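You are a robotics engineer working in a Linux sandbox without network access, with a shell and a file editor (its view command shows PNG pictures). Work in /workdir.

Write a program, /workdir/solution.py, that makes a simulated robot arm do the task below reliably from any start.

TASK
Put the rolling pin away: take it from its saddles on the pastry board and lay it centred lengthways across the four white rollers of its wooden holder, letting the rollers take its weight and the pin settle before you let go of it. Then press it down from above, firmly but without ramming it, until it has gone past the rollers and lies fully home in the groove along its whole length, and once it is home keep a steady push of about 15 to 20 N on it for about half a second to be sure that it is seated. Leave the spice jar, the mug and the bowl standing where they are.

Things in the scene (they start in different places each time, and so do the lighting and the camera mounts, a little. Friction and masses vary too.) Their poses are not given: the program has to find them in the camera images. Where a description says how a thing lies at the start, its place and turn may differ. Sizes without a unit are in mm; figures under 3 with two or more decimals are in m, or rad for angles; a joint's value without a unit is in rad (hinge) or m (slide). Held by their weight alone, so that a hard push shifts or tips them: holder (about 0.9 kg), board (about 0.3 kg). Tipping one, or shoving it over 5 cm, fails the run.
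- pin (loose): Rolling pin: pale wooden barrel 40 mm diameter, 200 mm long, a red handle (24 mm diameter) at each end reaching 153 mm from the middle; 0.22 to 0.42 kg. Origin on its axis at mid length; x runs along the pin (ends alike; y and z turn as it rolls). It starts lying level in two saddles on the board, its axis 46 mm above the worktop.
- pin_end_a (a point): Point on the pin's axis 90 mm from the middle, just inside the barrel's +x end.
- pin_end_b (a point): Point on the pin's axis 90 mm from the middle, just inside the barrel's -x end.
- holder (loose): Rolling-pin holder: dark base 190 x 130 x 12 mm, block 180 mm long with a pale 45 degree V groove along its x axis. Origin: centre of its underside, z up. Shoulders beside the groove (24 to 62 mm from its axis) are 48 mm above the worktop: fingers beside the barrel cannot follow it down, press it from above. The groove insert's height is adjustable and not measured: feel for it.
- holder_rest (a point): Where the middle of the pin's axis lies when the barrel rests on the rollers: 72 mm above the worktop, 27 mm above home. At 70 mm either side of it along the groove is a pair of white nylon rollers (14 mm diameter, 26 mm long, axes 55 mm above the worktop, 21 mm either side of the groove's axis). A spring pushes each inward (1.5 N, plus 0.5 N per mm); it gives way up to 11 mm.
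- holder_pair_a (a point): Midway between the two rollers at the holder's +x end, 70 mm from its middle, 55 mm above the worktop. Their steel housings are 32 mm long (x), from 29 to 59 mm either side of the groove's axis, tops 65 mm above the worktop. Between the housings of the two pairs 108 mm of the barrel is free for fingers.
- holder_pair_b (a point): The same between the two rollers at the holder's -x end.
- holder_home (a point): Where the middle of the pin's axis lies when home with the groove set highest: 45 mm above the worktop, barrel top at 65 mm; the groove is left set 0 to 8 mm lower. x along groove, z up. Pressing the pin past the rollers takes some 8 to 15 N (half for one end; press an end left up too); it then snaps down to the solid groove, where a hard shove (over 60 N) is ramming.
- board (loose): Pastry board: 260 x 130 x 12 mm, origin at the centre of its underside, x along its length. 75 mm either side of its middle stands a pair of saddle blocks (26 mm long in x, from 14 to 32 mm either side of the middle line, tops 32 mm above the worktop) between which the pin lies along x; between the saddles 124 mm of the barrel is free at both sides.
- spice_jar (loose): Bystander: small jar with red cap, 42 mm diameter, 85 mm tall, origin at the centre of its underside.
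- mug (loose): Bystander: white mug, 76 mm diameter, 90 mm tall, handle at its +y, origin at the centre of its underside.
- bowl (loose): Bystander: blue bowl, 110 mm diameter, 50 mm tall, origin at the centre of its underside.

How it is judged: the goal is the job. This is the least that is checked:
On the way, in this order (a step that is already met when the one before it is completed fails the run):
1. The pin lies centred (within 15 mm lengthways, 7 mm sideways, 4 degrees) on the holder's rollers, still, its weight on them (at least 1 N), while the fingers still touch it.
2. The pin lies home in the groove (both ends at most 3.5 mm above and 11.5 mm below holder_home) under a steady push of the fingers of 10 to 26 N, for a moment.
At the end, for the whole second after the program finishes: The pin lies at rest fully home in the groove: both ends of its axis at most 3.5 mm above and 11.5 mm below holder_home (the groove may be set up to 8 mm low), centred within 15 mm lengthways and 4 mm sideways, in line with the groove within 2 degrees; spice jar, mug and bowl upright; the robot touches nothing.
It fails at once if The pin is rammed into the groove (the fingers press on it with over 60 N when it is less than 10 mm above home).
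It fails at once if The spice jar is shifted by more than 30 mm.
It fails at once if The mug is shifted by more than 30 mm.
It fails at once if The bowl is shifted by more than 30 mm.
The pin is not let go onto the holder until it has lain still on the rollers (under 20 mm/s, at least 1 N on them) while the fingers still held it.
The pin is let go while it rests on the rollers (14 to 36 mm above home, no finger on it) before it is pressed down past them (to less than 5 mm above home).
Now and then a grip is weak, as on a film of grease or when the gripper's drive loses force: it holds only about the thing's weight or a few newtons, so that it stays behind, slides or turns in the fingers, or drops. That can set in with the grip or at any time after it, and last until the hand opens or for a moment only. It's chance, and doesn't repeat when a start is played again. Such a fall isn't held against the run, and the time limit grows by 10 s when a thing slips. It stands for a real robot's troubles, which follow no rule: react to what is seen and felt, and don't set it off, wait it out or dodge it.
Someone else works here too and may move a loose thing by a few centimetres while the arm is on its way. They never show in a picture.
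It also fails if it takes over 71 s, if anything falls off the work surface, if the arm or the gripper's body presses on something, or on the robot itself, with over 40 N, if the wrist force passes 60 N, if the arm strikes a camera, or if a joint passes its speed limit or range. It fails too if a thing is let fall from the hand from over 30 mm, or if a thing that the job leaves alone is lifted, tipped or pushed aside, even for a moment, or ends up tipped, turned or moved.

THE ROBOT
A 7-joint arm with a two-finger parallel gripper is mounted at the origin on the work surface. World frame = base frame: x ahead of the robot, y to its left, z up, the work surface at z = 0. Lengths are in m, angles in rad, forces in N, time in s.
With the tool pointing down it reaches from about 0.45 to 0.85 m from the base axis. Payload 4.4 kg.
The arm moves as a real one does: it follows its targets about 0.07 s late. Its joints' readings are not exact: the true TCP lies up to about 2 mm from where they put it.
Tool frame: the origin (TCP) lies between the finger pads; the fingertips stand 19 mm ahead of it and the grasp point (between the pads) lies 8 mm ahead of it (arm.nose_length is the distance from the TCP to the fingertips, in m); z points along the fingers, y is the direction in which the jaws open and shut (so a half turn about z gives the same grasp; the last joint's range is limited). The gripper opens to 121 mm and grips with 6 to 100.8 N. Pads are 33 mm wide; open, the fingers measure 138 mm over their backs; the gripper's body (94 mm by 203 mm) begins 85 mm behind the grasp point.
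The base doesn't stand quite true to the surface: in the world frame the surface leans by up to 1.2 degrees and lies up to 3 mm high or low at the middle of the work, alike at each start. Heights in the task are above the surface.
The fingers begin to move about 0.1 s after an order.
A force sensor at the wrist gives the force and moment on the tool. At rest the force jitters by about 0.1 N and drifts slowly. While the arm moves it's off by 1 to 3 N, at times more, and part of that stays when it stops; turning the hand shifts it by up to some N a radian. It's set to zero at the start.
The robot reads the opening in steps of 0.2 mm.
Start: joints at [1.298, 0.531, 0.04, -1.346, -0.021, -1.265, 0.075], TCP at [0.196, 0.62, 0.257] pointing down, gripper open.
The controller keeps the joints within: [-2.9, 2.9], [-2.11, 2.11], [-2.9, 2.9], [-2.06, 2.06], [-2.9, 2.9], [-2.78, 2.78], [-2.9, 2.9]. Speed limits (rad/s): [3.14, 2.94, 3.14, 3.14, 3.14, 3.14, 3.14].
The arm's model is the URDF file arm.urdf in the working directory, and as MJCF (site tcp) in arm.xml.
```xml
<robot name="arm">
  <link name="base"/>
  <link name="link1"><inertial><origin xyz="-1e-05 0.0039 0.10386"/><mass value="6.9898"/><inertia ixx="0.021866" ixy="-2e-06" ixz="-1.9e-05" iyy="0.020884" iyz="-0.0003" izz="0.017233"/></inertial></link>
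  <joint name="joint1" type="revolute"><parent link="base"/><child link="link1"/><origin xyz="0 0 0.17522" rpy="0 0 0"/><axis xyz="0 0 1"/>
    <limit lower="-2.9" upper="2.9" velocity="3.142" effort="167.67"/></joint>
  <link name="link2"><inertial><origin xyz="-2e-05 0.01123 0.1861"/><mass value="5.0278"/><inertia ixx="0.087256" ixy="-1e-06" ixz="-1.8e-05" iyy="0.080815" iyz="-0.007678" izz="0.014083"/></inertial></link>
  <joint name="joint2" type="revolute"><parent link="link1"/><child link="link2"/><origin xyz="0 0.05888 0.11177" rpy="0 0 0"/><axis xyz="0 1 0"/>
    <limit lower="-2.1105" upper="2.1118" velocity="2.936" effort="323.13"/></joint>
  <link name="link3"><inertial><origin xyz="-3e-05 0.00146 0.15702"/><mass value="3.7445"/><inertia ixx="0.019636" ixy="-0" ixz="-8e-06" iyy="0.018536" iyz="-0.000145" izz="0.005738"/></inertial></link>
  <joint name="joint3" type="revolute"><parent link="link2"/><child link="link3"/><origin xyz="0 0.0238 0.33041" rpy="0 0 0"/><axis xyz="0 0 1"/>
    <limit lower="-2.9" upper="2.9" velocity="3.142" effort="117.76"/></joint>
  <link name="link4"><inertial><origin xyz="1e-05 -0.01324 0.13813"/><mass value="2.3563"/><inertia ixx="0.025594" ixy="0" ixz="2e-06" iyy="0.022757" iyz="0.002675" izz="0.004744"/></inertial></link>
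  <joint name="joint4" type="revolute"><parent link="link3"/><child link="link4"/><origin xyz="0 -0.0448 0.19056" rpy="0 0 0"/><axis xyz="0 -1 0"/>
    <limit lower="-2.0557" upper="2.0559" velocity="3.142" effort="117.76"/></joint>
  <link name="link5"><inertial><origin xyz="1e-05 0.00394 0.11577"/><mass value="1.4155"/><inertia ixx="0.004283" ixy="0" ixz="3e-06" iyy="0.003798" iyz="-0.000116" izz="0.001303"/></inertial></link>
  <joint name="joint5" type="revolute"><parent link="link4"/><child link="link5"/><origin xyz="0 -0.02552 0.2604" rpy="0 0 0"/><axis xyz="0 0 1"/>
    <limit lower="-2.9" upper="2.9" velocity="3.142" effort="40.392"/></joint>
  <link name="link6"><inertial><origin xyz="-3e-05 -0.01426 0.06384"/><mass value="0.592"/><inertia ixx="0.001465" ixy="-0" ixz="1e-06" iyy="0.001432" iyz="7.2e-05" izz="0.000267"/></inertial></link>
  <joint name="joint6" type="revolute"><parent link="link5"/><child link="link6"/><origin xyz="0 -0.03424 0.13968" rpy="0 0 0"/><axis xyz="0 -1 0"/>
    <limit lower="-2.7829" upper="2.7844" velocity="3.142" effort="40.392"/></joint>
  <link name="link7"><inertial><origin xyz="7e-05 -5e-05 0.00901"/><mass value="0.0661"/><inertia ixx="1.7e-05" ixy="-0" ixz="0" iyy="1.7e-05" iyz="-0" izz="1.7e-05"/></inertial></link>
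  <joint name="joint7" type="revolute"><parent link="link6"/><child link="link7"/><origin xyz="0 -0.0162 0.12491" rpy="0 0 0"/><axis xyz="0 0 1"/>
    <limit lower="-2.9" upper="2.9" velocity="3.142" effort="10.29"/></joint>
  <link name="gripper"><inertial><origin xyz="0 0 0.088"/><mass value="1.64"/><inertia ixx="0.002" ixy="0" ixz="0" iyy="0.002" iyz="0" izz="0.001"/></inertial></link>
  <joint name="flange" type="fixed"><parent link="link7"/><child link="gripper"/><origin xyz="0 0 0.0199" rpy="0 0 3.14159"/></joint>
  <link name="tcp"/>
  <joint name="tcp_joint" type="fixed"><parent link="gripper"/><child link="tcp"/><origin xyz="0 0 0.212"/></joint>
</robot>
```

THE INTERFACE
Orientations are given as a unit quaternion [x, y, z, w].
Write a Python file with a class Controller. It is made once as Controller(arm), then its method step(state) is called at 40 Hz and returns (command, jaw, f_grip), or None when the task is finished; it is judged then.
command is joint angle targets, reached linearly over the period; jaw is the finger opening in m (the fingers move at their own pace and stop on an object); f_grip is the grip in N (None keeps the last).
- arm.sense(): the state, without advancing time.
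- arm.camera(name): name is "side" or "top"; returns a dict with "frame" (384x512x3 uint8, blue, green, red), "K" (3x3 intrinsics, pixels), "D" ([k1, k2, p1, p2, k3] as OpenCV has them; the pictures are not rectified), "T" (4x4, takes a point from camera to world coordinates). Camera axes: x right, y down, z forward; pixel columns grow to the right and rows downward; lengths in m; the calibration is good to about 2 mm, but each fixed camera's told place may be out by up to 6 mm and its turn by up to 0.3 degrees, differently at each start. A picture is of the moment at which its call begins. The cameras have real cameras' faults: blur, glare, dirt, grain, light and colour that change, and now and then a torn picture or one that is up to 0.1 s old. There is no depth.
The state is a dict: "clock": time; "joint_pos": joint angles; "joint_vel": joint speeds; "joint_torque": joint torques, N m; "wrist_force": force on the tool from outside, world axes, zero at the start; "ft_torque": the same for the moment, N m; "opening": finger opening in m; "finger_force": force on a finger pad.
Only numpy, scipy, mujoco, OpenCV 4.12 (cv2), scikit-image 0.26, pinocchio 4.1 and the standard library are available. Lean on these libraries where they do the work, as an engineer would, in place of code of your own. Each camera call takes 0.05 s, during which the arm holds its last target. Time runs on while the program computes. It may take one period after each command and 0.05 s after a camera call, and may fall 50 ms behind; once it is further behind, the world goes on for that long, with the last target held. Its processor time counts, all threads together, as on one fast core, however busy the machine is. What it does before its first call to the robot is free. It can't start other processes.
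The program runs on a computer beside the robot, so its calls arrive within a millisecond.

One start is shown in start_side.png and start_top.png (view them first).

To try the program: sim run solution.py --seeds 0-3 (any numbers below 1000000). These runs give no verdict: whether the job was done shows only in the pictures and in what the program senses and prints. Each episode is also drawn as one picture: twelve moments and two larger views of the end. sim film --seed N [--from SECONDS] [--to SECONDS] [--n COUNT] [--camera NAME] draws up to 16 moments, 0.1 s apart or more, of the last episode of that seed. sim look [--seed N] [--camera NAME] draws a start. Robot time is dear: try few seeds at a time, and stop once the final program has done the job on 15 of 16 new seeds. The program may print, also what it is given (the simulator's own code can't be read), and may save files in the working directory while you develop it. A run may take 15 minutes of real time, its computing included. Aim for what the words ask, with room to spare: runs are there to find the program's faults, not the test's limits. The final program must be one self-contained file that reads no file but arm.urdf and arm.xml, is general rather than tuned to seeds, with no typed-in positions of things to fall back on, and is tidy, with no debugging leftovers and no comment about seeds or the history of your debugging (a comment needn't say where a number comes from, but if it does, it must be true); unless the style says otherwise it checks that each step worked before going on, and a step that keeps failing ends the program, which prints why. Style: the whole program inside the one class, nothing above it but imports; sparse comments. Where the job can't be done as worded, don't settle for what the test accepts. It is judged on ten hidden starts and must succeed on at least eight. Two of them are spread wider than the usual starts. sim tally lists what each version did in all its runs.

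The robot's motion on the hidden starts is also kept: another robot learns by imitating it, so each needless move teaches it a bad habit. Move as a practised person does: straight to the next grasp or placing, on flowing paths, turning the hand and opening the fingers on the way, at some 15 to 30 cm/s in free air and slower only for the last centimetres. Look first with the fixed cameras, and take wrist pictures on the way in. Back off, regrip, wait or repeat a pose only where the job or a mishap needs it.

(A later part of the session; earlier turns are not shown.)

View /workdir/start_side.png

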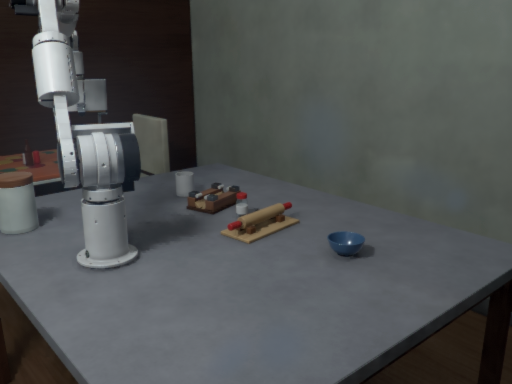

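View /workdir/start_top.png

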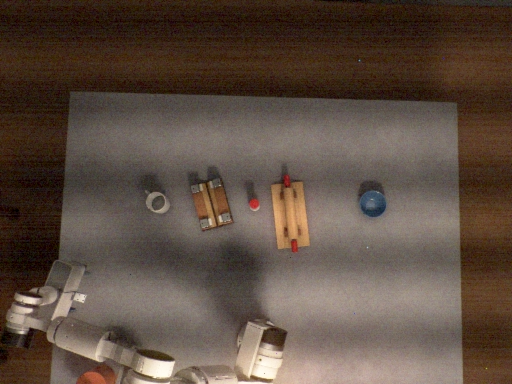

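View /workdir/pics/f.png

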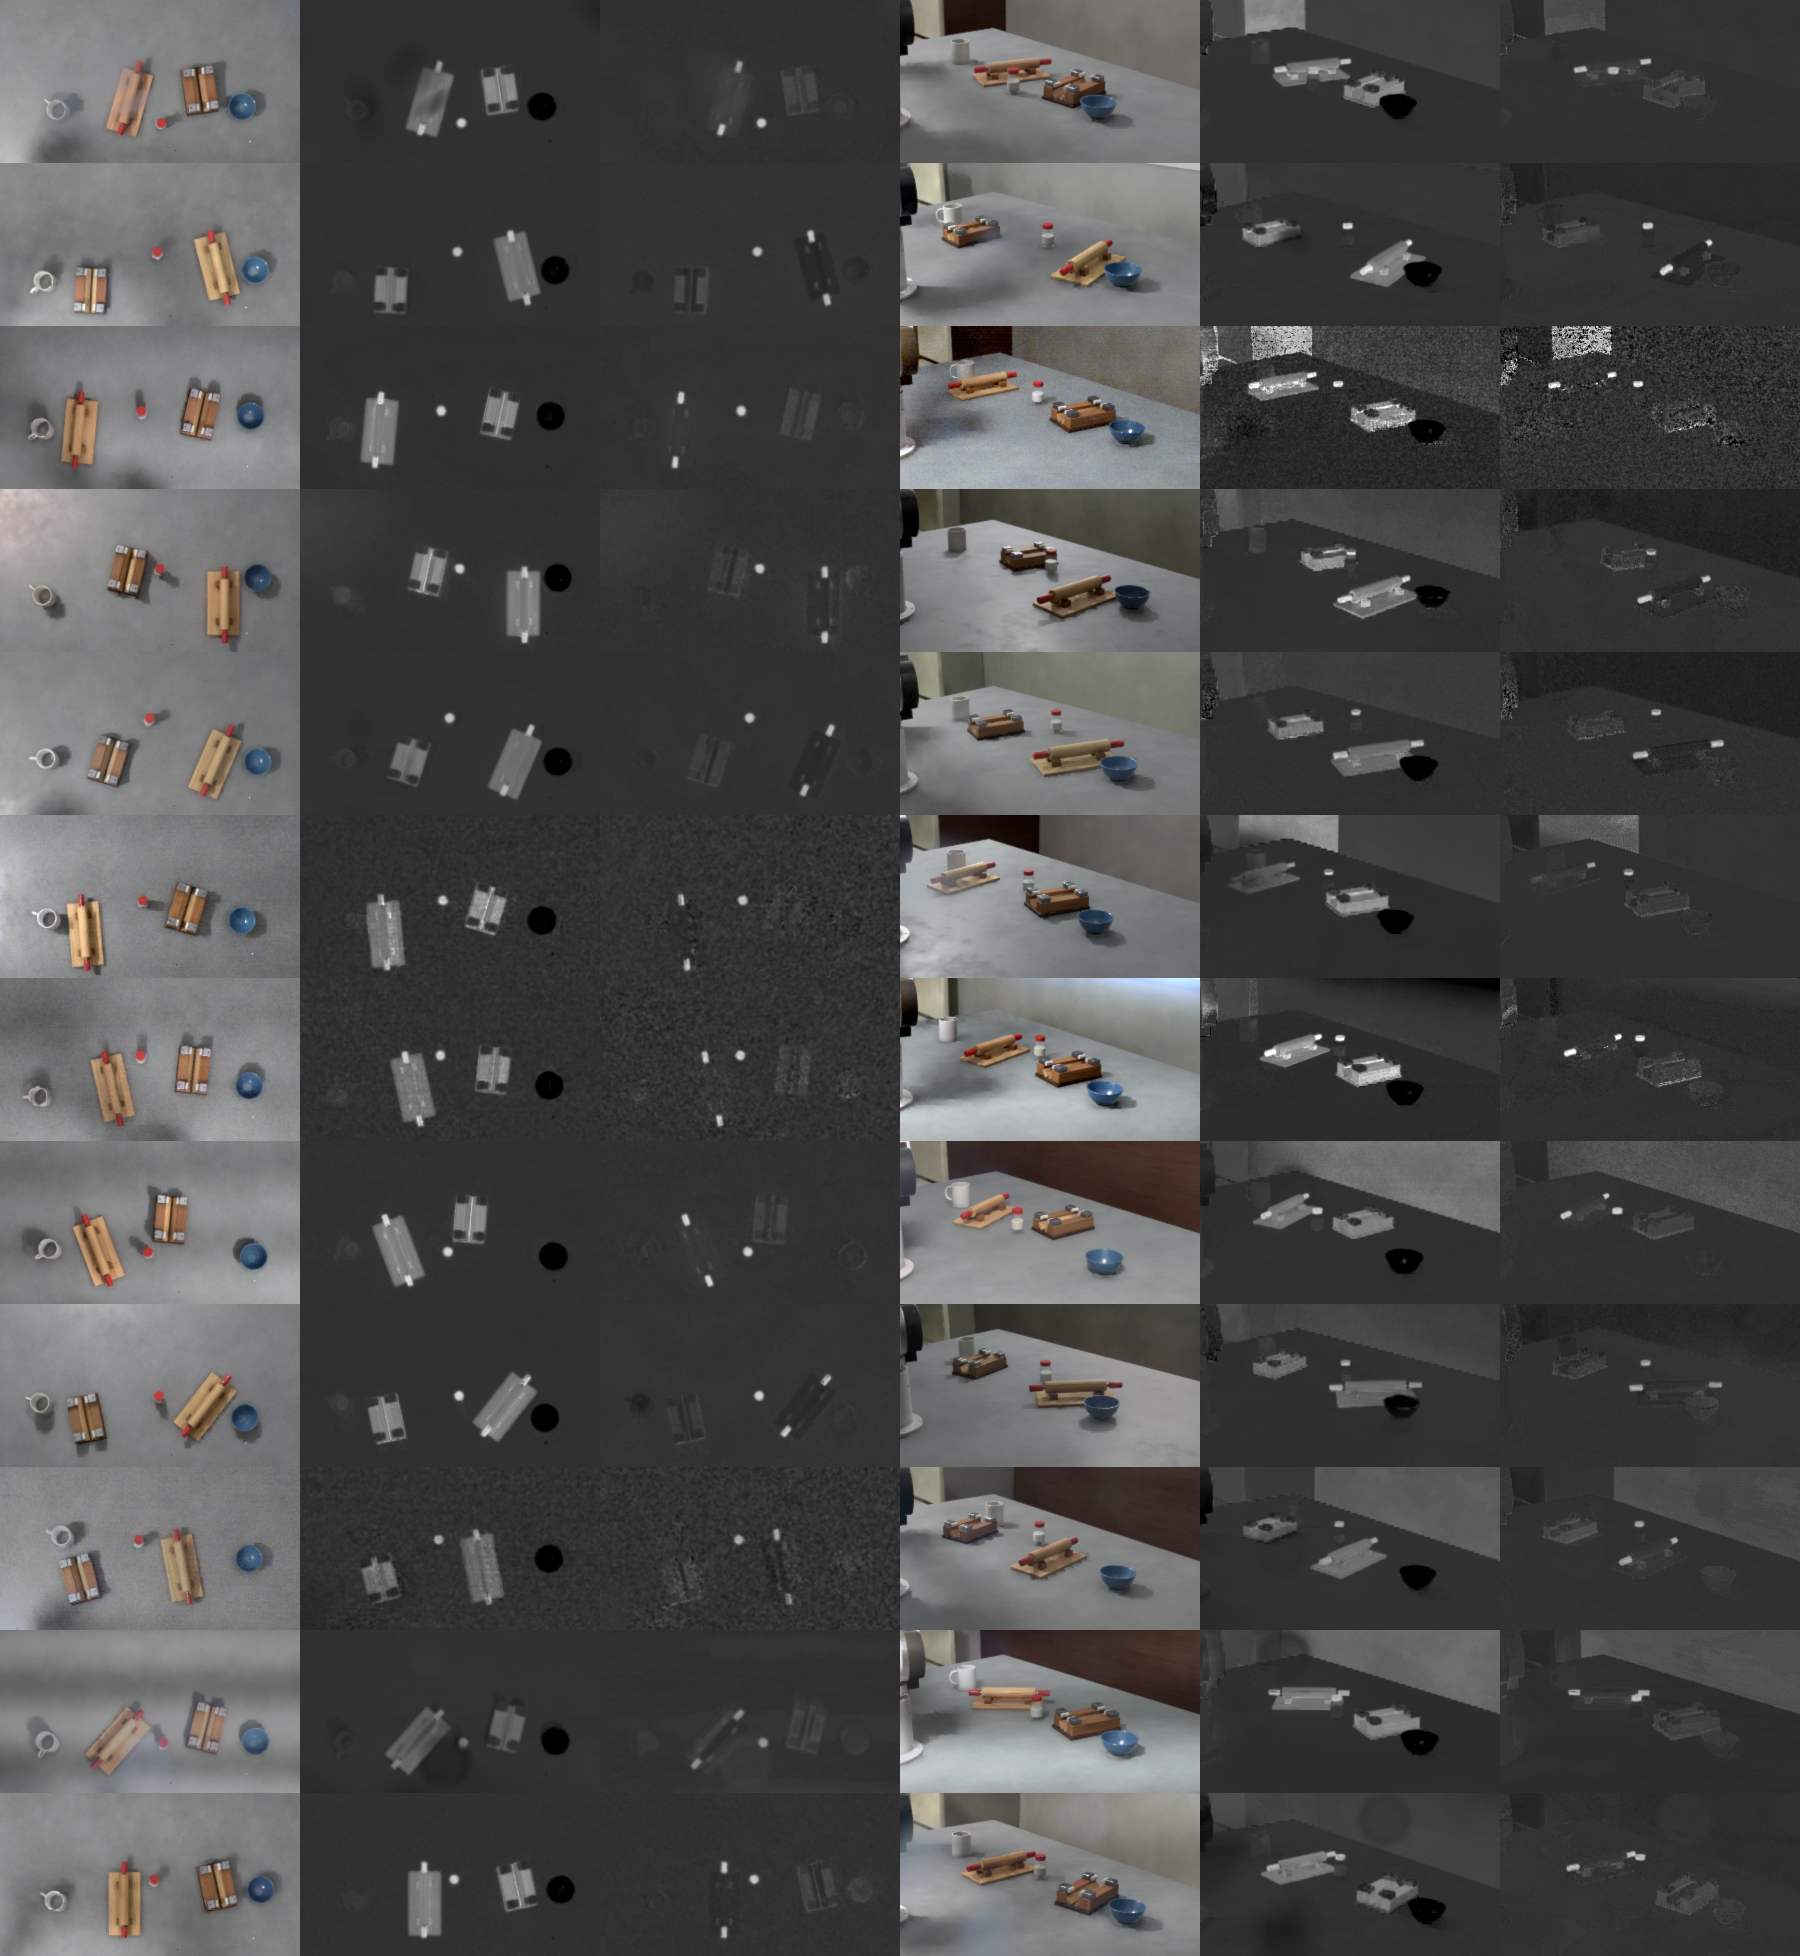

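```bash
cd /workdir; cat > dev/probe.py <<'E'
import numpy as np, pickle, mujoco, cv2
from scipy.spatial.transform import Rotation as Rot
class Controller:
    def __init__(s, arm):
        s.arm=arm; s.m=mujoco.MjModel.from_xml_path('arm.xml'); s.d=mujoco.MjData(s.m)
        s.g=None; s.log=[]; s.pics=[]; s.jaw=.121; s.tag=''
    def fk(s,q):
        s.d.qpos[:]=q; mujoco.mj_kinematics(s.m,s.d); mujoco.mj_comPos(s.m,s.d)
        return s.d.site_xpos[0].copy(), s.d.site_xmat[0].reshape(3,3).copy()
    def ik(s,x):
        c,n=np.cos(x[3]),np.sin(x[3]); Rt=np.array([[c,n,0],[n,-c,0],[0,0,-1]])
        q=s.q.copy(); J=np.zeros((6,7))
        for i in range(3):
            p,R=s.fk(q); mujoco.mj_jacSite(s.m,s.d,J[:3],J[3:],0)
            e=np.r_[x[:3]-p,Rot.from_matrix(Rt@R.T).as_rotvec()]
            Ji=J.T@np.linalg.inv(J@J.T+1e-6*np.eye(6))
            q+=Ji@e+(np.eye(7)-Ji@J)@np.array([0,0,-.03*q[2],0,0,0,0])
        return q
    def step(s,st):
        s.st=st
        if s.g is None:
            s.q=st['joint_pos'].copy(); p,R=s.fk(s.q); s.x=np.r_[p,np.arctan2(R[1,0],R[0,0])]; print(s.x,R); s.g=s.run()
        try: next(s.g)
        except StopIteration:
            pickle.dump((s.log,s.pics),open('data/probe.pkl','wb')); return None
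        s.q=s.ik(s.x)
        s.log.append((s.tag,st,s.x.copy(),s.fk(st['joint_pos'])[0],s.jaw))
        return s.q,s.jaw,40
    def move(s,x,cams=()):
        x0=s.x.copy(); x=np.array(x); T=max(.5,np.linalg.norm((x-x0)[:3])/.2,abs(x[3]-x0[3])); n=int(T*40)
        for i in range(1,n+1):
            u=i/n; s.x=x0+(x-x0)*(10*u**3-15*u**4+6*u**5)
            if i in cams: s.pic(('top',))
            yield
    def pic(s,c=('top','side')):
        for k in c: s.pics.append((k,s.arm.sense(),s.arm.camera(k)))
    def wait(s,n):
        for i in range(n): yield
    def touch(s,x,y,yaw):
        s.tag='move'; yield from s.move([x,y,.15,yaw],(30,45)); yield from s.move([x,y,.036,yaw]); yield from s.wait(8)
        s.tag='touch'; f0=s.st['wrist_force'][2]
        while s.st['wrist_force'][2]-f0<5: s.x[2]-=.008/40; yield
        yield from s.wait(12)
        print('touch',s.fk(s.st['joint_pos'])[0],s.x,s.st['wrist_force'],f0); s.pic()
        s.tag='up'; yield from s.move([x,y,.15,yaw])
    def run(s):
        y=s.x[3]; y0=y-np.pi/2
        s.pic(); s.jaw=0; s.tag='jaw'; yield from s.wait(50)
        for p in [(.47,.42),(.80,.25),(.82,-.05),(.72,-.40),(.47,-.35),(.47,-.2)]:
            yield from s.touch(*p,y0)
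        s.jaw=.08
        for p in [(.62,-.19,.2),(.62,-.19,.14),(.59,.09,.2),(.59,.09,.12)]:
            s.tag='hover'; yield from s.move([*p,y0]); yield from s.wait(8); s.pic()
E
python - <<'E'
import pickle,glob
for f in sorted(glob.glob('/workdir/data/g_*'))[:2]: print(pickle.load(open(f,'rb'))['top'][0]['T'][:3,3])
E
sim look --seed 0 --camera top
```

```text
[3.16896677e-01 5.73459051e-04 1.92848126e+00]
[0.29922174 0.01133939 1.94930022]
picture: /workdir/pics/look_1.png
```

```bash
cd /workdir; sed -i 's/\[(.47,.42),(.80,.25),(.82,-.05),(.72,-.40),(.47,-.35),(.47,-.2)\]/[(.35,.47),(.78,.27),(.82,-.05),(.72,-.38),(.38,-.32)]/; s/(.62,-.19,.2),(.62,-.19,.14),(.59,.09,.2),(.59,.09,.12)/(.60,-.2,.2),(.60,-.2,.11),(.56,.09,.17),(.56,.09,.10)/' dev/probe.py; sim run dev/probe.py --seeds 0; python -c "import matplotlib; print(matplotlib.__version__)"
```

```text
seed 0: ran (36.88 s)
  peaks (forces smoothed over 0.04 s; joint_speed as a share of its limit): {'wrist_N': 21.17, 'joint_speed': 0.42}
  printed:
    [0.19611722 0.61933551 0.25678204 1.26408698] [[ 3.01922889e-01  9.53332209e-01 -5.17901093e-04]
     [ 9.53331307e-01 -3.01923318e-01 -1.31533258e-03]
     [-1.41031533e-03 -9.66023127e-05 -9.99999001e-01]]
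    touch [0.35004884 0.46997878 0.01280682] [ 0.35        0.47        0.0122     -0.30670935] [-2.43871579 -2.04704578 14.79251646] 0.06832349349676659
    touch [0.77999819 0.26999898 0.01797887] [ 0.78        0.27        0.0174     -0.30670935] [-1.32122295 -0.7792215   6.0818785 ] -0.019702934613464174
    touch [ 0.81997808 -0.05000005  0.02126564] [ 0.82       -0.05        0.0206     -0.30670935] [-1.17874228  0.33074745  7.12402866] 0.9563550876697688
    touch [ 0.71999261 -0.38000667  0.02353807] [ 0.72       -0.38        0.023      -0.30670935] [-0.66627552  1.2243661   7.25677079] 0.43807672131198294
    touch [ 0.38000167 -0.31999669  0.02035079] [ 0.38       -0.32        0.0198     -0.30670935] [-1.70370917  3.5493851  20.51056171] 0.05505743783820366
seed 0 drawn, picture: /workdir/pics/film_13_0.png
1 run
Traceback (most recent call last):
  File "<string>", line 1, in <module>
    import matplotlib; print(matplotlib.__version__)
    ^^^^^^^^^^^^^^^^^
ModuleNotFoundError: No module named 'matplotlib'
```

View /workdir/pics/film_13_0.png

```bash
cd /workdir; cat > dev/an.py <<'E'
import pickle,numpy as np,cv2
np.set_printoptions(precision=2,suppress=True,linewidth=200)
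log,pics=pickle.load(open('data/probe.pkl','rb'))
print([round(l[1]['opening']*1e3,1) for l in log[:50]], log[49][1]['finger_force'])
def show(l): print(l[0],'%.3f'%l[1]['clock'],l[2][:3]*1e3,l[3]*1e3,l[1]['wrist_force'],l[1]['ft_torque'],l[1]['joint_vel'][:2])
ups=[i for i in range(1,len(log)) if log[i][0]=='up' and log[i-1][0]!='up']
for k in (0,1,4):
  for l in log[ups[k]-22:ups[k]-4]: show(l)
  print()
for l in log[ups[2]+45:ups[2]+150:2]: show(l)
P=np.array([log[i-1][3] for i in ups]); A=np.c_[np.ones(5),P[:,0]-.6,P[:,1]]; c=np.linalg.lstsq(A,P[:,2]-.019)[0]; print(c*1e3,(A@c-P[:,2]+.019)*1e3)
ims=[cv2.resize(p[2]['frame'][100:290,130:400] if p[0]=='top' else p[2]['frame'][70:260,130:400],None,fx=3,fy=3,interpolation=cv2.INTER_CUBIC) for p in pics[-8:]]
cv2.imwrite('pics/a.png',np.vstack([np.hstack(ims[i:i+2]) for i in range(0,8,2)]))
E
python dev/an.py
```

View /workdir/pics/a.png

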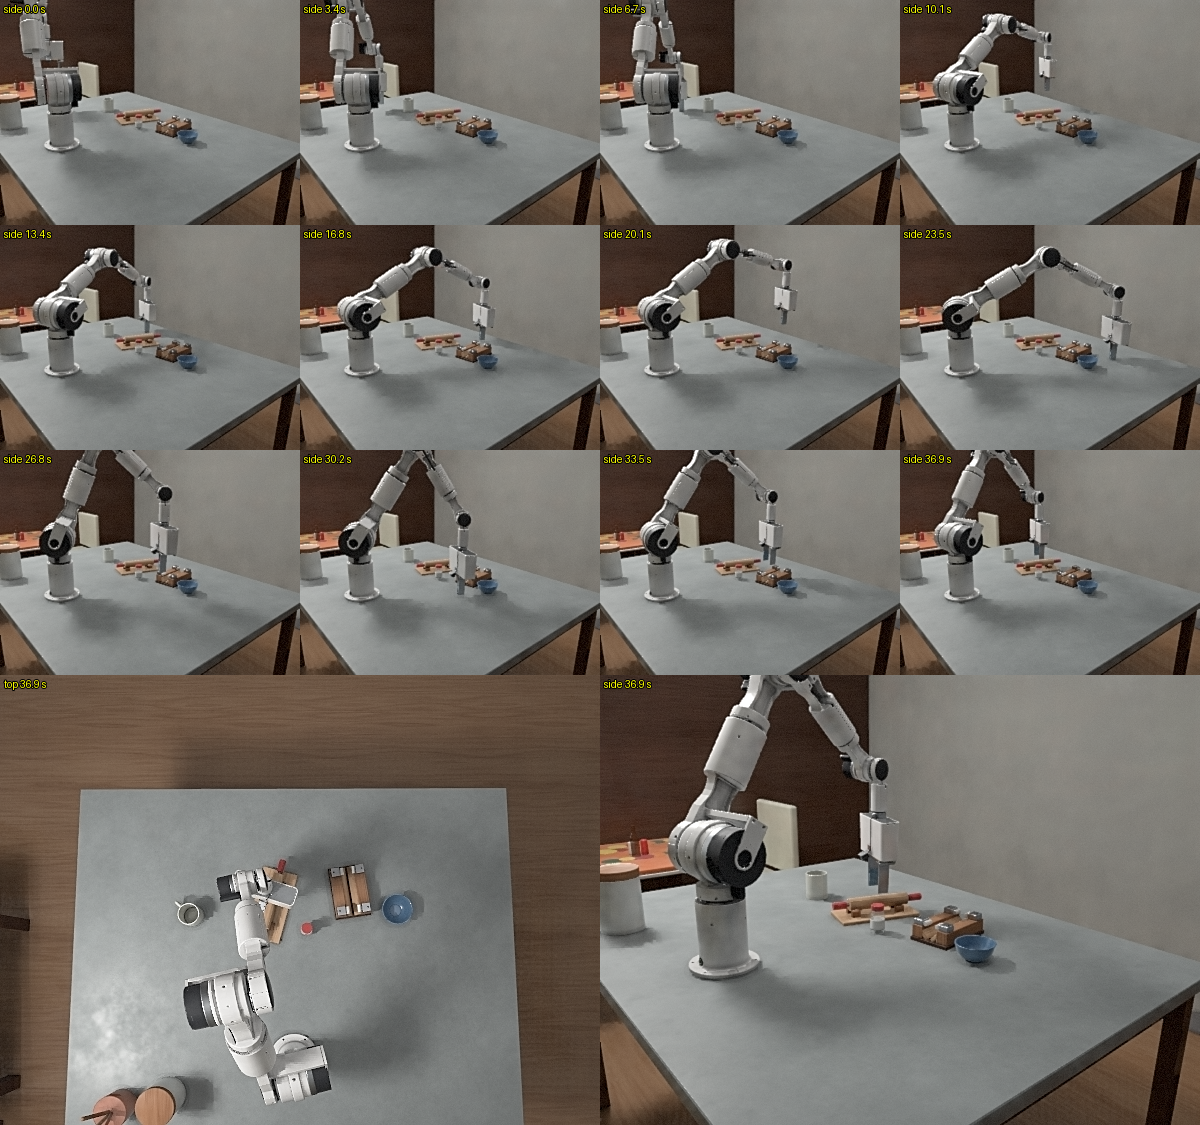

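```text
[121.0, 121.0, 121.0, 121.0, 121.0, 120.0, 117.6, 114.5, 110.8, 107.2, 103.3, 99.2, 95.1, 91.0, 87.1, 83.0, 78.9, 74.8, 70.4, 66.3, 62.2, 58.1, 54.0, 49.9, 45.7, 41.6, 37.5, 33.4, 29.3, 25.2, 21.1, 16.9, 12.8, 8.7, 5.1, 3.1, 1.7, 1.0, 0.7, 0.5, 0.5, 0.5, 0.5, 0.5, 0.5, 0.5, 0.5, 0.5, 0.5, 0.5] 0.0
touch 6.475 [350. 470.  14.] [349.99 469.99  14.66] [ 0.22 -0.27  0.29] [-0.05 -0.03 -0.01] [-0.    0.01]
touch 6.500 [350.  470.   13.8] [350.01 470.01  14.45] [ 0.27 -0.49 -0.09] [-0.05 -0.03 -0.  ] [-0.    0.01]
touch 6.525 [350.  470.   13.6] [350.   469.99  14.26] [ 0.17 -0.82 -0.11] [-0.04 -0.02 -0.  ] [-0.    0.01]
touch 6.550 [350.  470.   13.4] [350.02 469.99  14.05] [ 0.17 -0.89 -0.01] [-0.04 -0.02 -0.01] [-0.    0.01]
touch 6.575 [350.  470.   13.2] [349.99 470.05  13.86] [ 0.16 -0.72 -0.1 ] [-0.03 -0.03 -0.01] [-0.    0.01]
touch 6.600 [350. 470.  13.] [350.   469.99  13.64] [ 0.35 -0.78  0.05] [-0.04 -0.02 -0.01] [-0.    0.01]
touch 6.625 [350.  470.   12.8] [349.99 470.02  13.46] [ 0.11 -0.56  0.13] [-0.04 -0.02 -0.01] [-0.    0.01]
touch 6.650 [350.  470.   12.6] [349.99 470.    13.24] [ 0.55 -0.67 -0.13] [-0.04 -0.02 -0.01] [-0.    0.01]
touch 6.675 [350.  470.   12.4] [350.   469.99  13.03] [ 0.45 -0.56  0.3 ] [-0.04 -0.03 -0.01] [-0.    0.01]
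touch 6.700 [350.  470.   12.2] [350.01 469.99  12.88] [ 0.16 -0.71  4.34] [-0.12  0.07 -0.01] [-0.    0.01]
touch 6.725 [350.  470.   12.2] [350.02 470.01  12.81] [-1.56 -1.34 12.77] [-0.31  0.42 -0.03] [0. 0.]
touch 6.750 [350.  470.   12.2] [350.   469.98  12.8 ] [-2.18 -1.04 14.61] [-0.3   0.54 -0.03] [ 0. -0.]
touch 6.775 [350.  470.   12.2] [350.03 470.    12.82] [-2.27 -1.44 14.52] [-0.33  0.53 -0.02] [-0.  0.]
touch 6.800 [350.  470.   12.2] [349.98 470.02  12.8 ] [-2.31 -1.27 14.69] [-0.35  0.53 -0.03] [ 0. -0.]
touch 6.825 [350.  470.   12.2] [350.   469.98  12.79] [-2.21 -1.35 14.59] [-0.37  0.54 -0.02] [-0.  0.]
touch 6.850 [350.  470.   12.2] [350.02 470.    12.79] [-2.17 -1.58 14.67] [-0.39  0.55 -0.03] [-0. -0.]
touch 6.875 [350.  470.   12.2] [349.99 470.02  12.8 ] [-2.48 -1.79 14.58] [-0.41  0.55 -0.03] [0. 0.]
touch 6.900 [350.  470.   12.2] [350.04 469.99  12.8 ] [-2.65 -1.92 14.9 ] [-0.44  0.56 -0.04] [-0. -0.]

touch 13.075 [780.  270.   19.2] [780.   270.03  19.85] [ 0.87 -0.57 -0.1 ] [-0.04 -0.02 -0.01] [0.   0.01]
touch 13.100 [780. 270.  19.] [780.01 270.01  19.68] [ 0.66 -0.37 -0.18] [-0.04 -0.03 -0.  ] [-0.    0.01]
touch 13.125 [780.  270.   18.8] [780.   270.03  19.45] [ 0.46 -0.65  0.38] [-0.04 -0.03 -0.01] [-0.    0.01]
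touch 13.150 [780.  270.   18.6] [779.97 270.01  19.26] [ 0.85 -0.81  0.06] [-0.05 -0.03 -0.01] [-0.    0.01]
touch 13.175 [780.  270.   18.4] [780.01 269.99  19.08] [ 0.49 -0.55  0.19] [-0.04 -0.02 -0.01] [-0.    0.01]
touch 13.200 [780.  270.   18.2] [780.01 269.99  18.84] [ 0.51 -0.52  0.36] [-0.05 -0.02 -0.01] [0.   0.01]
touch 13.225 [780. 270.  18.] [779.98 269.98  18.64] [ 0.3  -0.89  0.13] [-0.04 -0.02 -0.01] [0.   0.01]
touch 13.250 [780.  270.   17.8] [779.96 269.95  18.4 ] [ 0.49 -0.61  0.15] [-0.04 -0.02 -0.01] [0.   0.01]
touch 13.275 [780.  270.   17.6] [779.98 270.03  18.26] [ 0.33 -0.55 -0.41] [-0.05 -0.03 -0.01] [-0.    0.01]
touch 13.300 [780.  270.   17.4] [780.03 269.99  18.1 ] [ 0.3  -0.87  1.53] [-0.05  0.01 -0.  ] [-0.    0.01]
touch 13.325 [780.  270.   17.4] [779.98 270.    18.01] [-1.24 -0.8   5.88] [-0.07  0.34 -0.02] [0. 0.]
touch 13.350 [780.  270.   17.4] [780.04 269.98  18.03] [-1.21 -0.52  6.9 ] [-0.04  0.33 -0.01] [ 0. -0.]
touch 13.375 [780.  270.   17.4] [779.99 269.96  18.  ] [-1.03 -0.5   6.8 ] [-0.05  0.29 -0.01] [0. 0.]
touch 13.400 [780.  270.   17.4] [780.01 269.97  18.02] [-1.44 -0.71  6.34] [-0.09  0.35 -0.02] [0. 0.]
touch 13.425 [780.  270.   17.4] [780.02 269.98  18.03] [-1.29 -0.69  6.2 ] [-0.09  0.33 -0.01] [0. 0.]
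touch 13.450 [780.  270.   17.4] [779.99 269.99  18.  ] [-1.45 -0.6   6.4 ] [-0.08  0.33 -0.02] [ 0. -0.]
touch 13.475 [780.  270.   17.4] [780.03 270.02  18.05] [-1.37 -0.84  6.09] [-0.09  0.32 -0.02] [-0. -0.]
touch 13.500 [780.  270.   17.4] [779.98 270.02  17.99] [-1.19 -0.74  6.04] [-0.09  0.31 -0.02] [0. 0.]

touch 29.325 [ 380.  -320.    21.6] [ 379.99 -320.     22.26] [ 0.74 -0.9   0.51] [-0.04 -0.03 -0.  ] [-0.    0.01]
touch 29.350 [ 380.  -320.    21.4] [ 379.97 -319.99   22.04] [ 0.52 -0.42  0.61] [-0.04 -0.02 -0.  ] [-0.    0.01]
touch 29.375 [ 380.  -320.    21.2] [ 379.99 -320.01   21.84] [ 0.19 -0.71  0.12] [-0.04 -0.03 -0.  ] [-0.    0.01]
touch 29.400 [ 380. -320.   21.] [ 380.03 -319.98   21.66] [ 0.25 -0.74  0.23] [-0.03 -0.01 -0.01] [-0.    0.02]
touch 29.425 [ 380.  -320.    20.8] [ 380.03 -319.99   21.48] [ 0.42 -0.53  0.36] [-0.04 -0.02 -0.01] [-0.    0.02]
touch 29.450 [ 380.  -320.    20.6] [ 380.01 -319.99   21.25] [ 0.28 -0.44  0.12] [-0.04 -0.03 -0.01] [-0.    0.02]
touch 29.475 [ 380.  -320.    20.4] [ 380.01 -320.     21.06] [ 0.65 -0.44 -0.1 ] [-0.03 -0.03 -0.01] [0.   0.01]
touch 29.500 [ 380.  -320.    20.2] [ 380.   -320.01   20.86] [ 0.31 -0.    0.27] [-0.04 -0.03 -0.01] [-0.    0.01]
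touch 29.525 [ 380. -320.   20.] [ 380.02 -320.02   20.68] [ 0.27 -0.1  -0.32] [-0.04 -0.03 -0.01] [-0.    0.01]
touch 29.550 [ 380.  -320.    19.8] [ 380.01 -320.     20.46] [0.15 0.14 3.21] [ 0.04 -0.03 -0.01] [-0.    0.01]
touch 29.575 [ 380.  -320.    19.8] [ 380.03 -320.03   20.41] [-0.91  2.15 16.09] [0.57 0.1  0.01] [0. 0.]
touch 29.600 [ 380.  -320.    19.8] [ 379.98 -320.02   20.36] [-0.66  2.89 19.81] [0.73 0.06 0.02] [ 0. -0.]
touch 29.625 [ 380.  -320.    19.8] [ 380.01 -320.04   20.38] [-0.59  3.22 19.77] [0.76 0.03 0.02] [ 0. -0.]
touch 29.650 [ 380.  -320.    19.8] [ 380.02 -319.99   20.37] [-0.54  3.15 19.56] [0.76 0.03 0.02] [-0.  0.]
touch 29.675 [ 380.  -320.    19.8] [ 379.99 -320.01   20.38] [-0.69  3.16 19.69] [0.79 0.02 0.02] [-0.  0.]
touch 29.700 [ 380.  -320.    19.8] [ 380.   -320.04   20.37] [-0.78  2.99 19.66] [0.75 0.08 0.02] [-0. -0.]
touch 29.725 [ 380.  -320.    19.8] [ 380.   -320.     20.37] [-1.03  3.12 20.15] [0.74 0.13 0.02] [ 0. -0.]
touch 29.750 [ 380.  -320.    19.8] [ 380.02 -320.03   20.37] [-1.    3.33 20.2 ] [0.77 0.17 0.01] [-0. -0.]

move 20.275 [ 802.51 -107.73  150.  ] [808.34 -86.34 148.75] [ 1.52 -0.64 -0.15] [ 0.06 -0.07 -0.01] [-0.26 -0.11]
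move 20.325 [ 798.28 -121.67  150.  ] [804.9  -98.31 149.29] [ 1.37  0.69 -0.7 ] [ 0.06 -0.06 -0.01] [-0.3  -0.11]
move 20.375 [ 793.68 -136.85  150.  ] [ 800.97 -111.73  149.73] [1.83 0.21 0.14] [ 0.05 -0.06 -0.02] [-0.34 -0.11]
move 20.425 [ 788.76 -153.08  150.  ] [ 796.62 -126.34  150.04] [0.54 0.97 0.4 ] [ 0.03 -0.05 -0.01] [-0.37 -0.1 ]
move 20.475 [ 783.59 -170.16  150.  ] [ 791.86 -142.07  150.18] [-0.67  0.06  0.37] [ 0.02 -0.05 -0.01] [-0.41 -0.09]
move 20.575 [ 778.23 -187.84  150.  ] [ 782.38 -173.31  150.74] [-1.13 -6.88  0.27] [-0.64  0.17 -0.02] [-0.23 -0.04]
move 20.625 [ 772.76 -205.91  150.  ] [ 780.   -182.04  150.91] [ 2.01  1.39 -0.55] [ 0.23 -0.13 -0.01] [-0.27 -0.03]
move 20.675 [ 767.24 -224.09  150.  ] [ 776.4  -193.87  150.4 ] [ 2.68  2.9  -1.53] [ 0.29 -0.13 -0.  ] [-0.4  -0.03]
move 20.725 [ 761.77 -242.16  150.  ] [ 771.27 -210.2   150.14] [-0.26  0.42 -3.07] [ 0.1  -0.07 -0.  ] [-0.47 -0.03]
move 20.775 [ 756.41 -259.84  150.  ] [ 765.48 -228.86  150.22] [-1.15 -1.79  0.16] [ 0.01 -0.03 -0.02] [-0.5  -0.01]
move 20.825 [ 751.24 -276.92  150.  ] [ 759.59 -247.94  150.33] [-1.39 -1.47 -0.63] [-0.07  0.01 -0.  ] [-0.49  0.  ]
move 20.875 [ 746.32 -293.15  150.  ] [ 753.95 -266.49  150.57] [ 1.41 -2.24 -0.15] [-0.09 -0.   -0.  ] [-0.48  0.02]
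move 20.925 [ 741.72 -308.33  150.  ] [ 748.63 -284.06  150.92] [-1.05 -2.69 -1.44] [-0.11 -0.   -0.  ] [-0.45  0.04]
move 21.025 [ 737.49 -322.27  150.  ] [ 740.57 -309.12  150.87] [-0.49 -0.44 -0.22] [-0.04  0.01 -0.01] [-0.18  0.03]
move 21.075 [ 733.69 -334.81  150.  ] [ 738.65 -315.98  150.76] [ 2.17  1.29 -0.32] [ 0.21 -0.08 -0.  ] [-0.26  0.06]
move 21.125 [ 730.35 -345.84  150.  ] [ 736.17 -325.88  150.76] [2.08 1.49 0.72] [ 0.09 -0.08 -0.01] [-0.31  0.07]
move 21.175 [ 727.5  -355.27  150.  ] [ 732.85 -337.51  150.67] [ 1.07 -1.76  0.26] [-0.05 -0.04 -0.01] [-0.31  0.08]
move 21.225 [ 725.14 -363.05  150.  ] [ 729.18 -349.1   150.57] [ 2.16 -2.52  0.36] [-0.13  0.01 -0.01] [-0.28  0.08]
move 21.275 [ 723.27 -369.2   150.  ] [ 725.97 -359.01  150.38] [ 0.32 -1.12  0.63] [-0.17  0.03 -0.02] [-0.23  0.07]
move 21.325 [ 721.88 -373.79  150.  ] [ 723.48 -366.82  150.18] [ 0.25 -2.39 -0.03] [-0.18  0.03 -0.  ] [-0.18  0.06]
move 21.375 [ 720.93 -376.93  150.  ] [ 721.75 -372.53  149.93] [-0.5  -1.59  0.19] [-0.17  0.01 -0.01] [-0.13  0.05]
move 21.425 [ 720.35 -378.83  150.  ] [ 720.63 -376.4   149.78] [ 0.44 -0.99 -0.14] [-0.13  0.01 -0.01] [-0.08  0.04]
move 21.475 [ 720.08 -379.74  150.  ] [ 720.02 -378.75  149.72] [ 0.01 -1.44  0.14] [-0.12 -0.   -0.  ] [-0.04  0.02]
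move 21.525 [ 720.   -379.99  150.  ] [ 719.82 -379.85  149.72] [-0.08 -0.76 -0.18] [-0.1  -0.   -0.01] [-0.01  0.01]
move 21.575 [ 720.  -380.   149.9] [ 719.92 -380.01  149.83] [ 0.52 -0.19 -0.18] [-0.03 -0.03 -0.  ] [0. 0.]
move 21.625 [ 720.   -380.    147.67] [ 720.01 -380.02  149.91] [ 0.45 -0.79  0.1 ] [-0.07 -0.02 -0.01] [0. 0.]
move 21.675 [ 720.   -380.    140.76] [ 720.17 -379.78  149.72] [-0.26 -0.43  1.19] [-0.02  0.04 -0.01] [0.01 0.01]
move 21.725 [ 720.   -380.    128.57] [ 721.14 -379.7   147.44] [ 0.5  -0.24  3.95] [-0.01 -0.02 -0.01] [0.01 0.05]
move 21.775 [ 720.   -380.    112.01] [ 722.12 -380.    140.45] [0.99 0.67 3.82] [-0.03 -0.05 -0.  ] [0.02 0.12]
move 21.825 [ 720. -380.   93.] [ 722.51 -380.28  128.03] [ 2.71 -0.72  2.78] [-0.04 -0.03 -0.01] [0.02 0.2 ]
move 21.875 [ 720.   -380.     73.99] [ 722.45 -380.21  110.93] [ 0.97 -1.43  2.69] [-0.05 -0.03 -0.  ] [0.02 0.28]
move 21.925 [ 720.   -380.     57.43] [ 721.97 -379.88   91.05] [1.53 0.84 2.96] [-0.05 -0.04 -0.01] [0.01 0.33]
move 21.975 [ 720.   -380.     45.24] [ 721.14 -379.31   70.96] [-0.25 -0.9  -0.69] [-0.05 -0.04 -0.  ] [0.01 0.33]
move 22.025 [ 720.   -380.     38.33] [ 720.12 -378.54   53.33] [-0.33  0.12 -2.8 ] [-0.04 -0.03 -0.01] [0.   0.28]
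move 22.075 [ 720.  -380.    36.1] [ 719.08 -377.92   40.33] [ 0.53 -1.31 -3.03] [-0.03 -0.03 -0.  ] [0.  0.2]
move 22.125 [ 720. -380.   36.] [ 718.41 -377.64   33.24] [-0.01 -1.2  -3.64] [-0.03  0.01 -0.01] [0.   0.08]
move 22.175 [ 720. -380.   36.] [ 718.59 -377.73   31.73] [ 0.36 -0.56 -2.01] [-0.04 -0.04 -0.01] [-0.   -0.01]
move 22.225 [ 720. -380.   36.] [ 719.28 -378.05   33.  ] [ 0.38 -0.48 -0.58] [-0.02 -0.02 -0.01] [-0.   -0.04]
move 22.275 [ 720. -380.   36.] [ 720.04 -378.49   34.92] [ 0.14 -0.58  0.44] [-0.04 -0.03 -0.  ] [-0.   -0.04]
touch 22.325 [ 720.  -380.    35.8] [ 720.66 -379.03   36.65] [ 0.84 -0.25  0.44] [-0.05 -0.04 -0.01] [-0.   -0.03]
touch 22.375 [ 720.  -380.    35.4] [ 720.99 -379.35   37.57] [ 0.72 -0.06  0.69] [-0.03 -0.02 -0.01] [-0.   -0.01]
touch 22.425 [ 720. -380.   35.] [ 721.13 -379.5    37.64] [ 0.76 -0.31  0.15] [-0.03 -0.03 -0.01] [-0.  0.]
touch 22.475 [ 720.  -380.    34.6] [ 721.27 -379.81   37.68] [ 0.78 -0.46  0.25] [-0.03 -0.03 -0.  ] [-0.  0.]
touch 22.525 [ 720.  -380.    34.2] [ 721.35 -380.1    37.49] [ 0.52 -0.34  0.19] [-0.03 -0.04 -0.01] [-0.    0.01]
touch 22.575 [ 720.  -380.    33.8] [ 721.25 -380.39   36.99] [ 0.15 -0.37  0.44] [-0.04 -0.03 -0.01] [-0.01  0.01]
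touch 22.625 [ 720.  -380.    33.4] [ 720.96 -380.53   36.24] [ 0.03 -1.08  0.15] [-0.04 -0.02 -0.01] [-0.01  0.02]
touch 22.675 [ 720. -380.   33.] [ 720.66 -380.48   35.29] [ 0.33 -1.11 -0.12] [-0.04 -0.02 -0.01] [-0.01  0.02]
touch 22.725 [ 720.  -380.    32.6] [ 720.46 -380.34   34.43] [ 0.18 -0.83  0.05] [-0.04 -0.02 -0.01] [-0.    0.01]
touch 22.775 [ 720.  -380.    32.2] [ 720.28 -380.23   33.61] [ 0.4  -0.79 -0.26] [-0.03 -0.02 -0.01] [-0.    0.01]
touch 22.825 [ 720.  -380.    31.8] [ 720.19 -380.13   32.91] [ 0.66  0.23 -0.31] [-0.02 -0.02 -0.01] [-0.    0.01]
touch 22.875 [ 720.  -380.    31.4] [ 720.11 -380.14   32.35] [0.55 0.02 0.01] [-0.03 -0.02 -0.01] [-0.    0.01]
touch 22.925 [ 720. -380.   31.] [ 720.1  -380.1    31.88] [ 0.42 -0.13  0.49] [-0.04 -0.03 -0.  ] [-0.    0.01]
touch 22.975 [ 720.  -380.    30.6] [ 720.05 -380.13   31.43] [ 0.21 -0.34 -0.02] [-0.03 -0.03 -0.  ] [-0.    0.01]
[ 0.11  7.79 -9.29] [ 0.01  0.   -0.02  0.03 -0.01]
```

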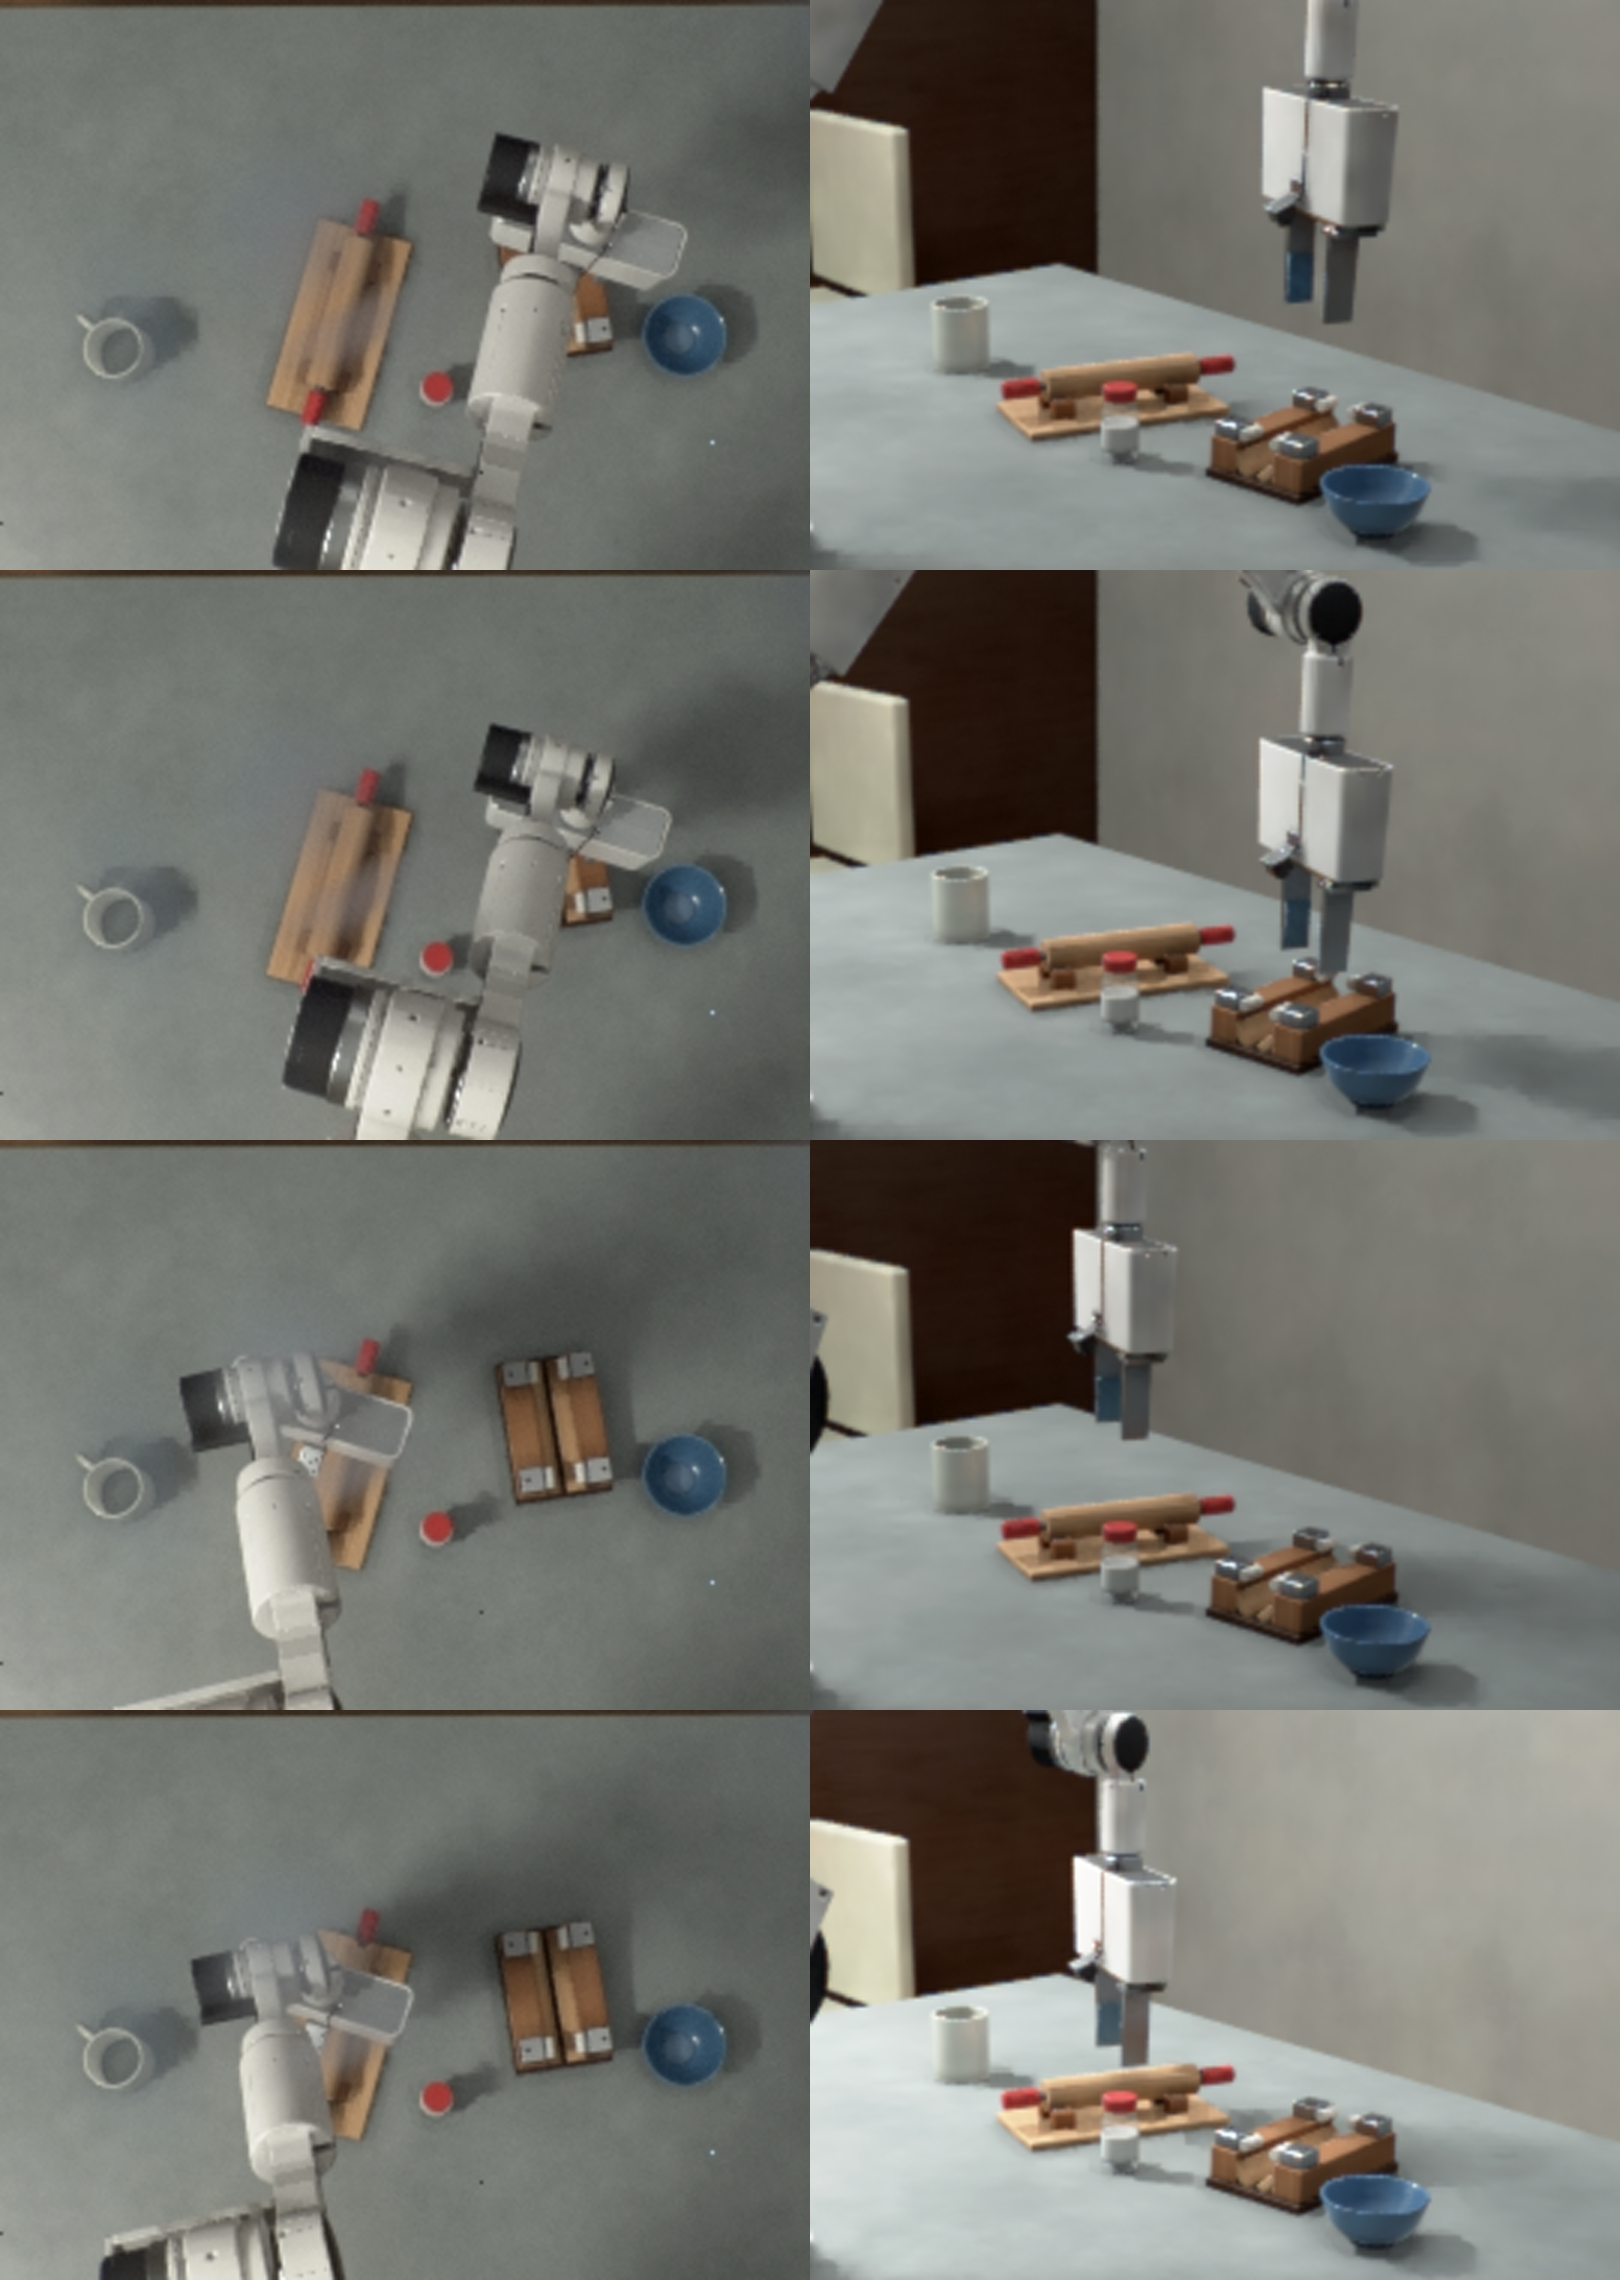

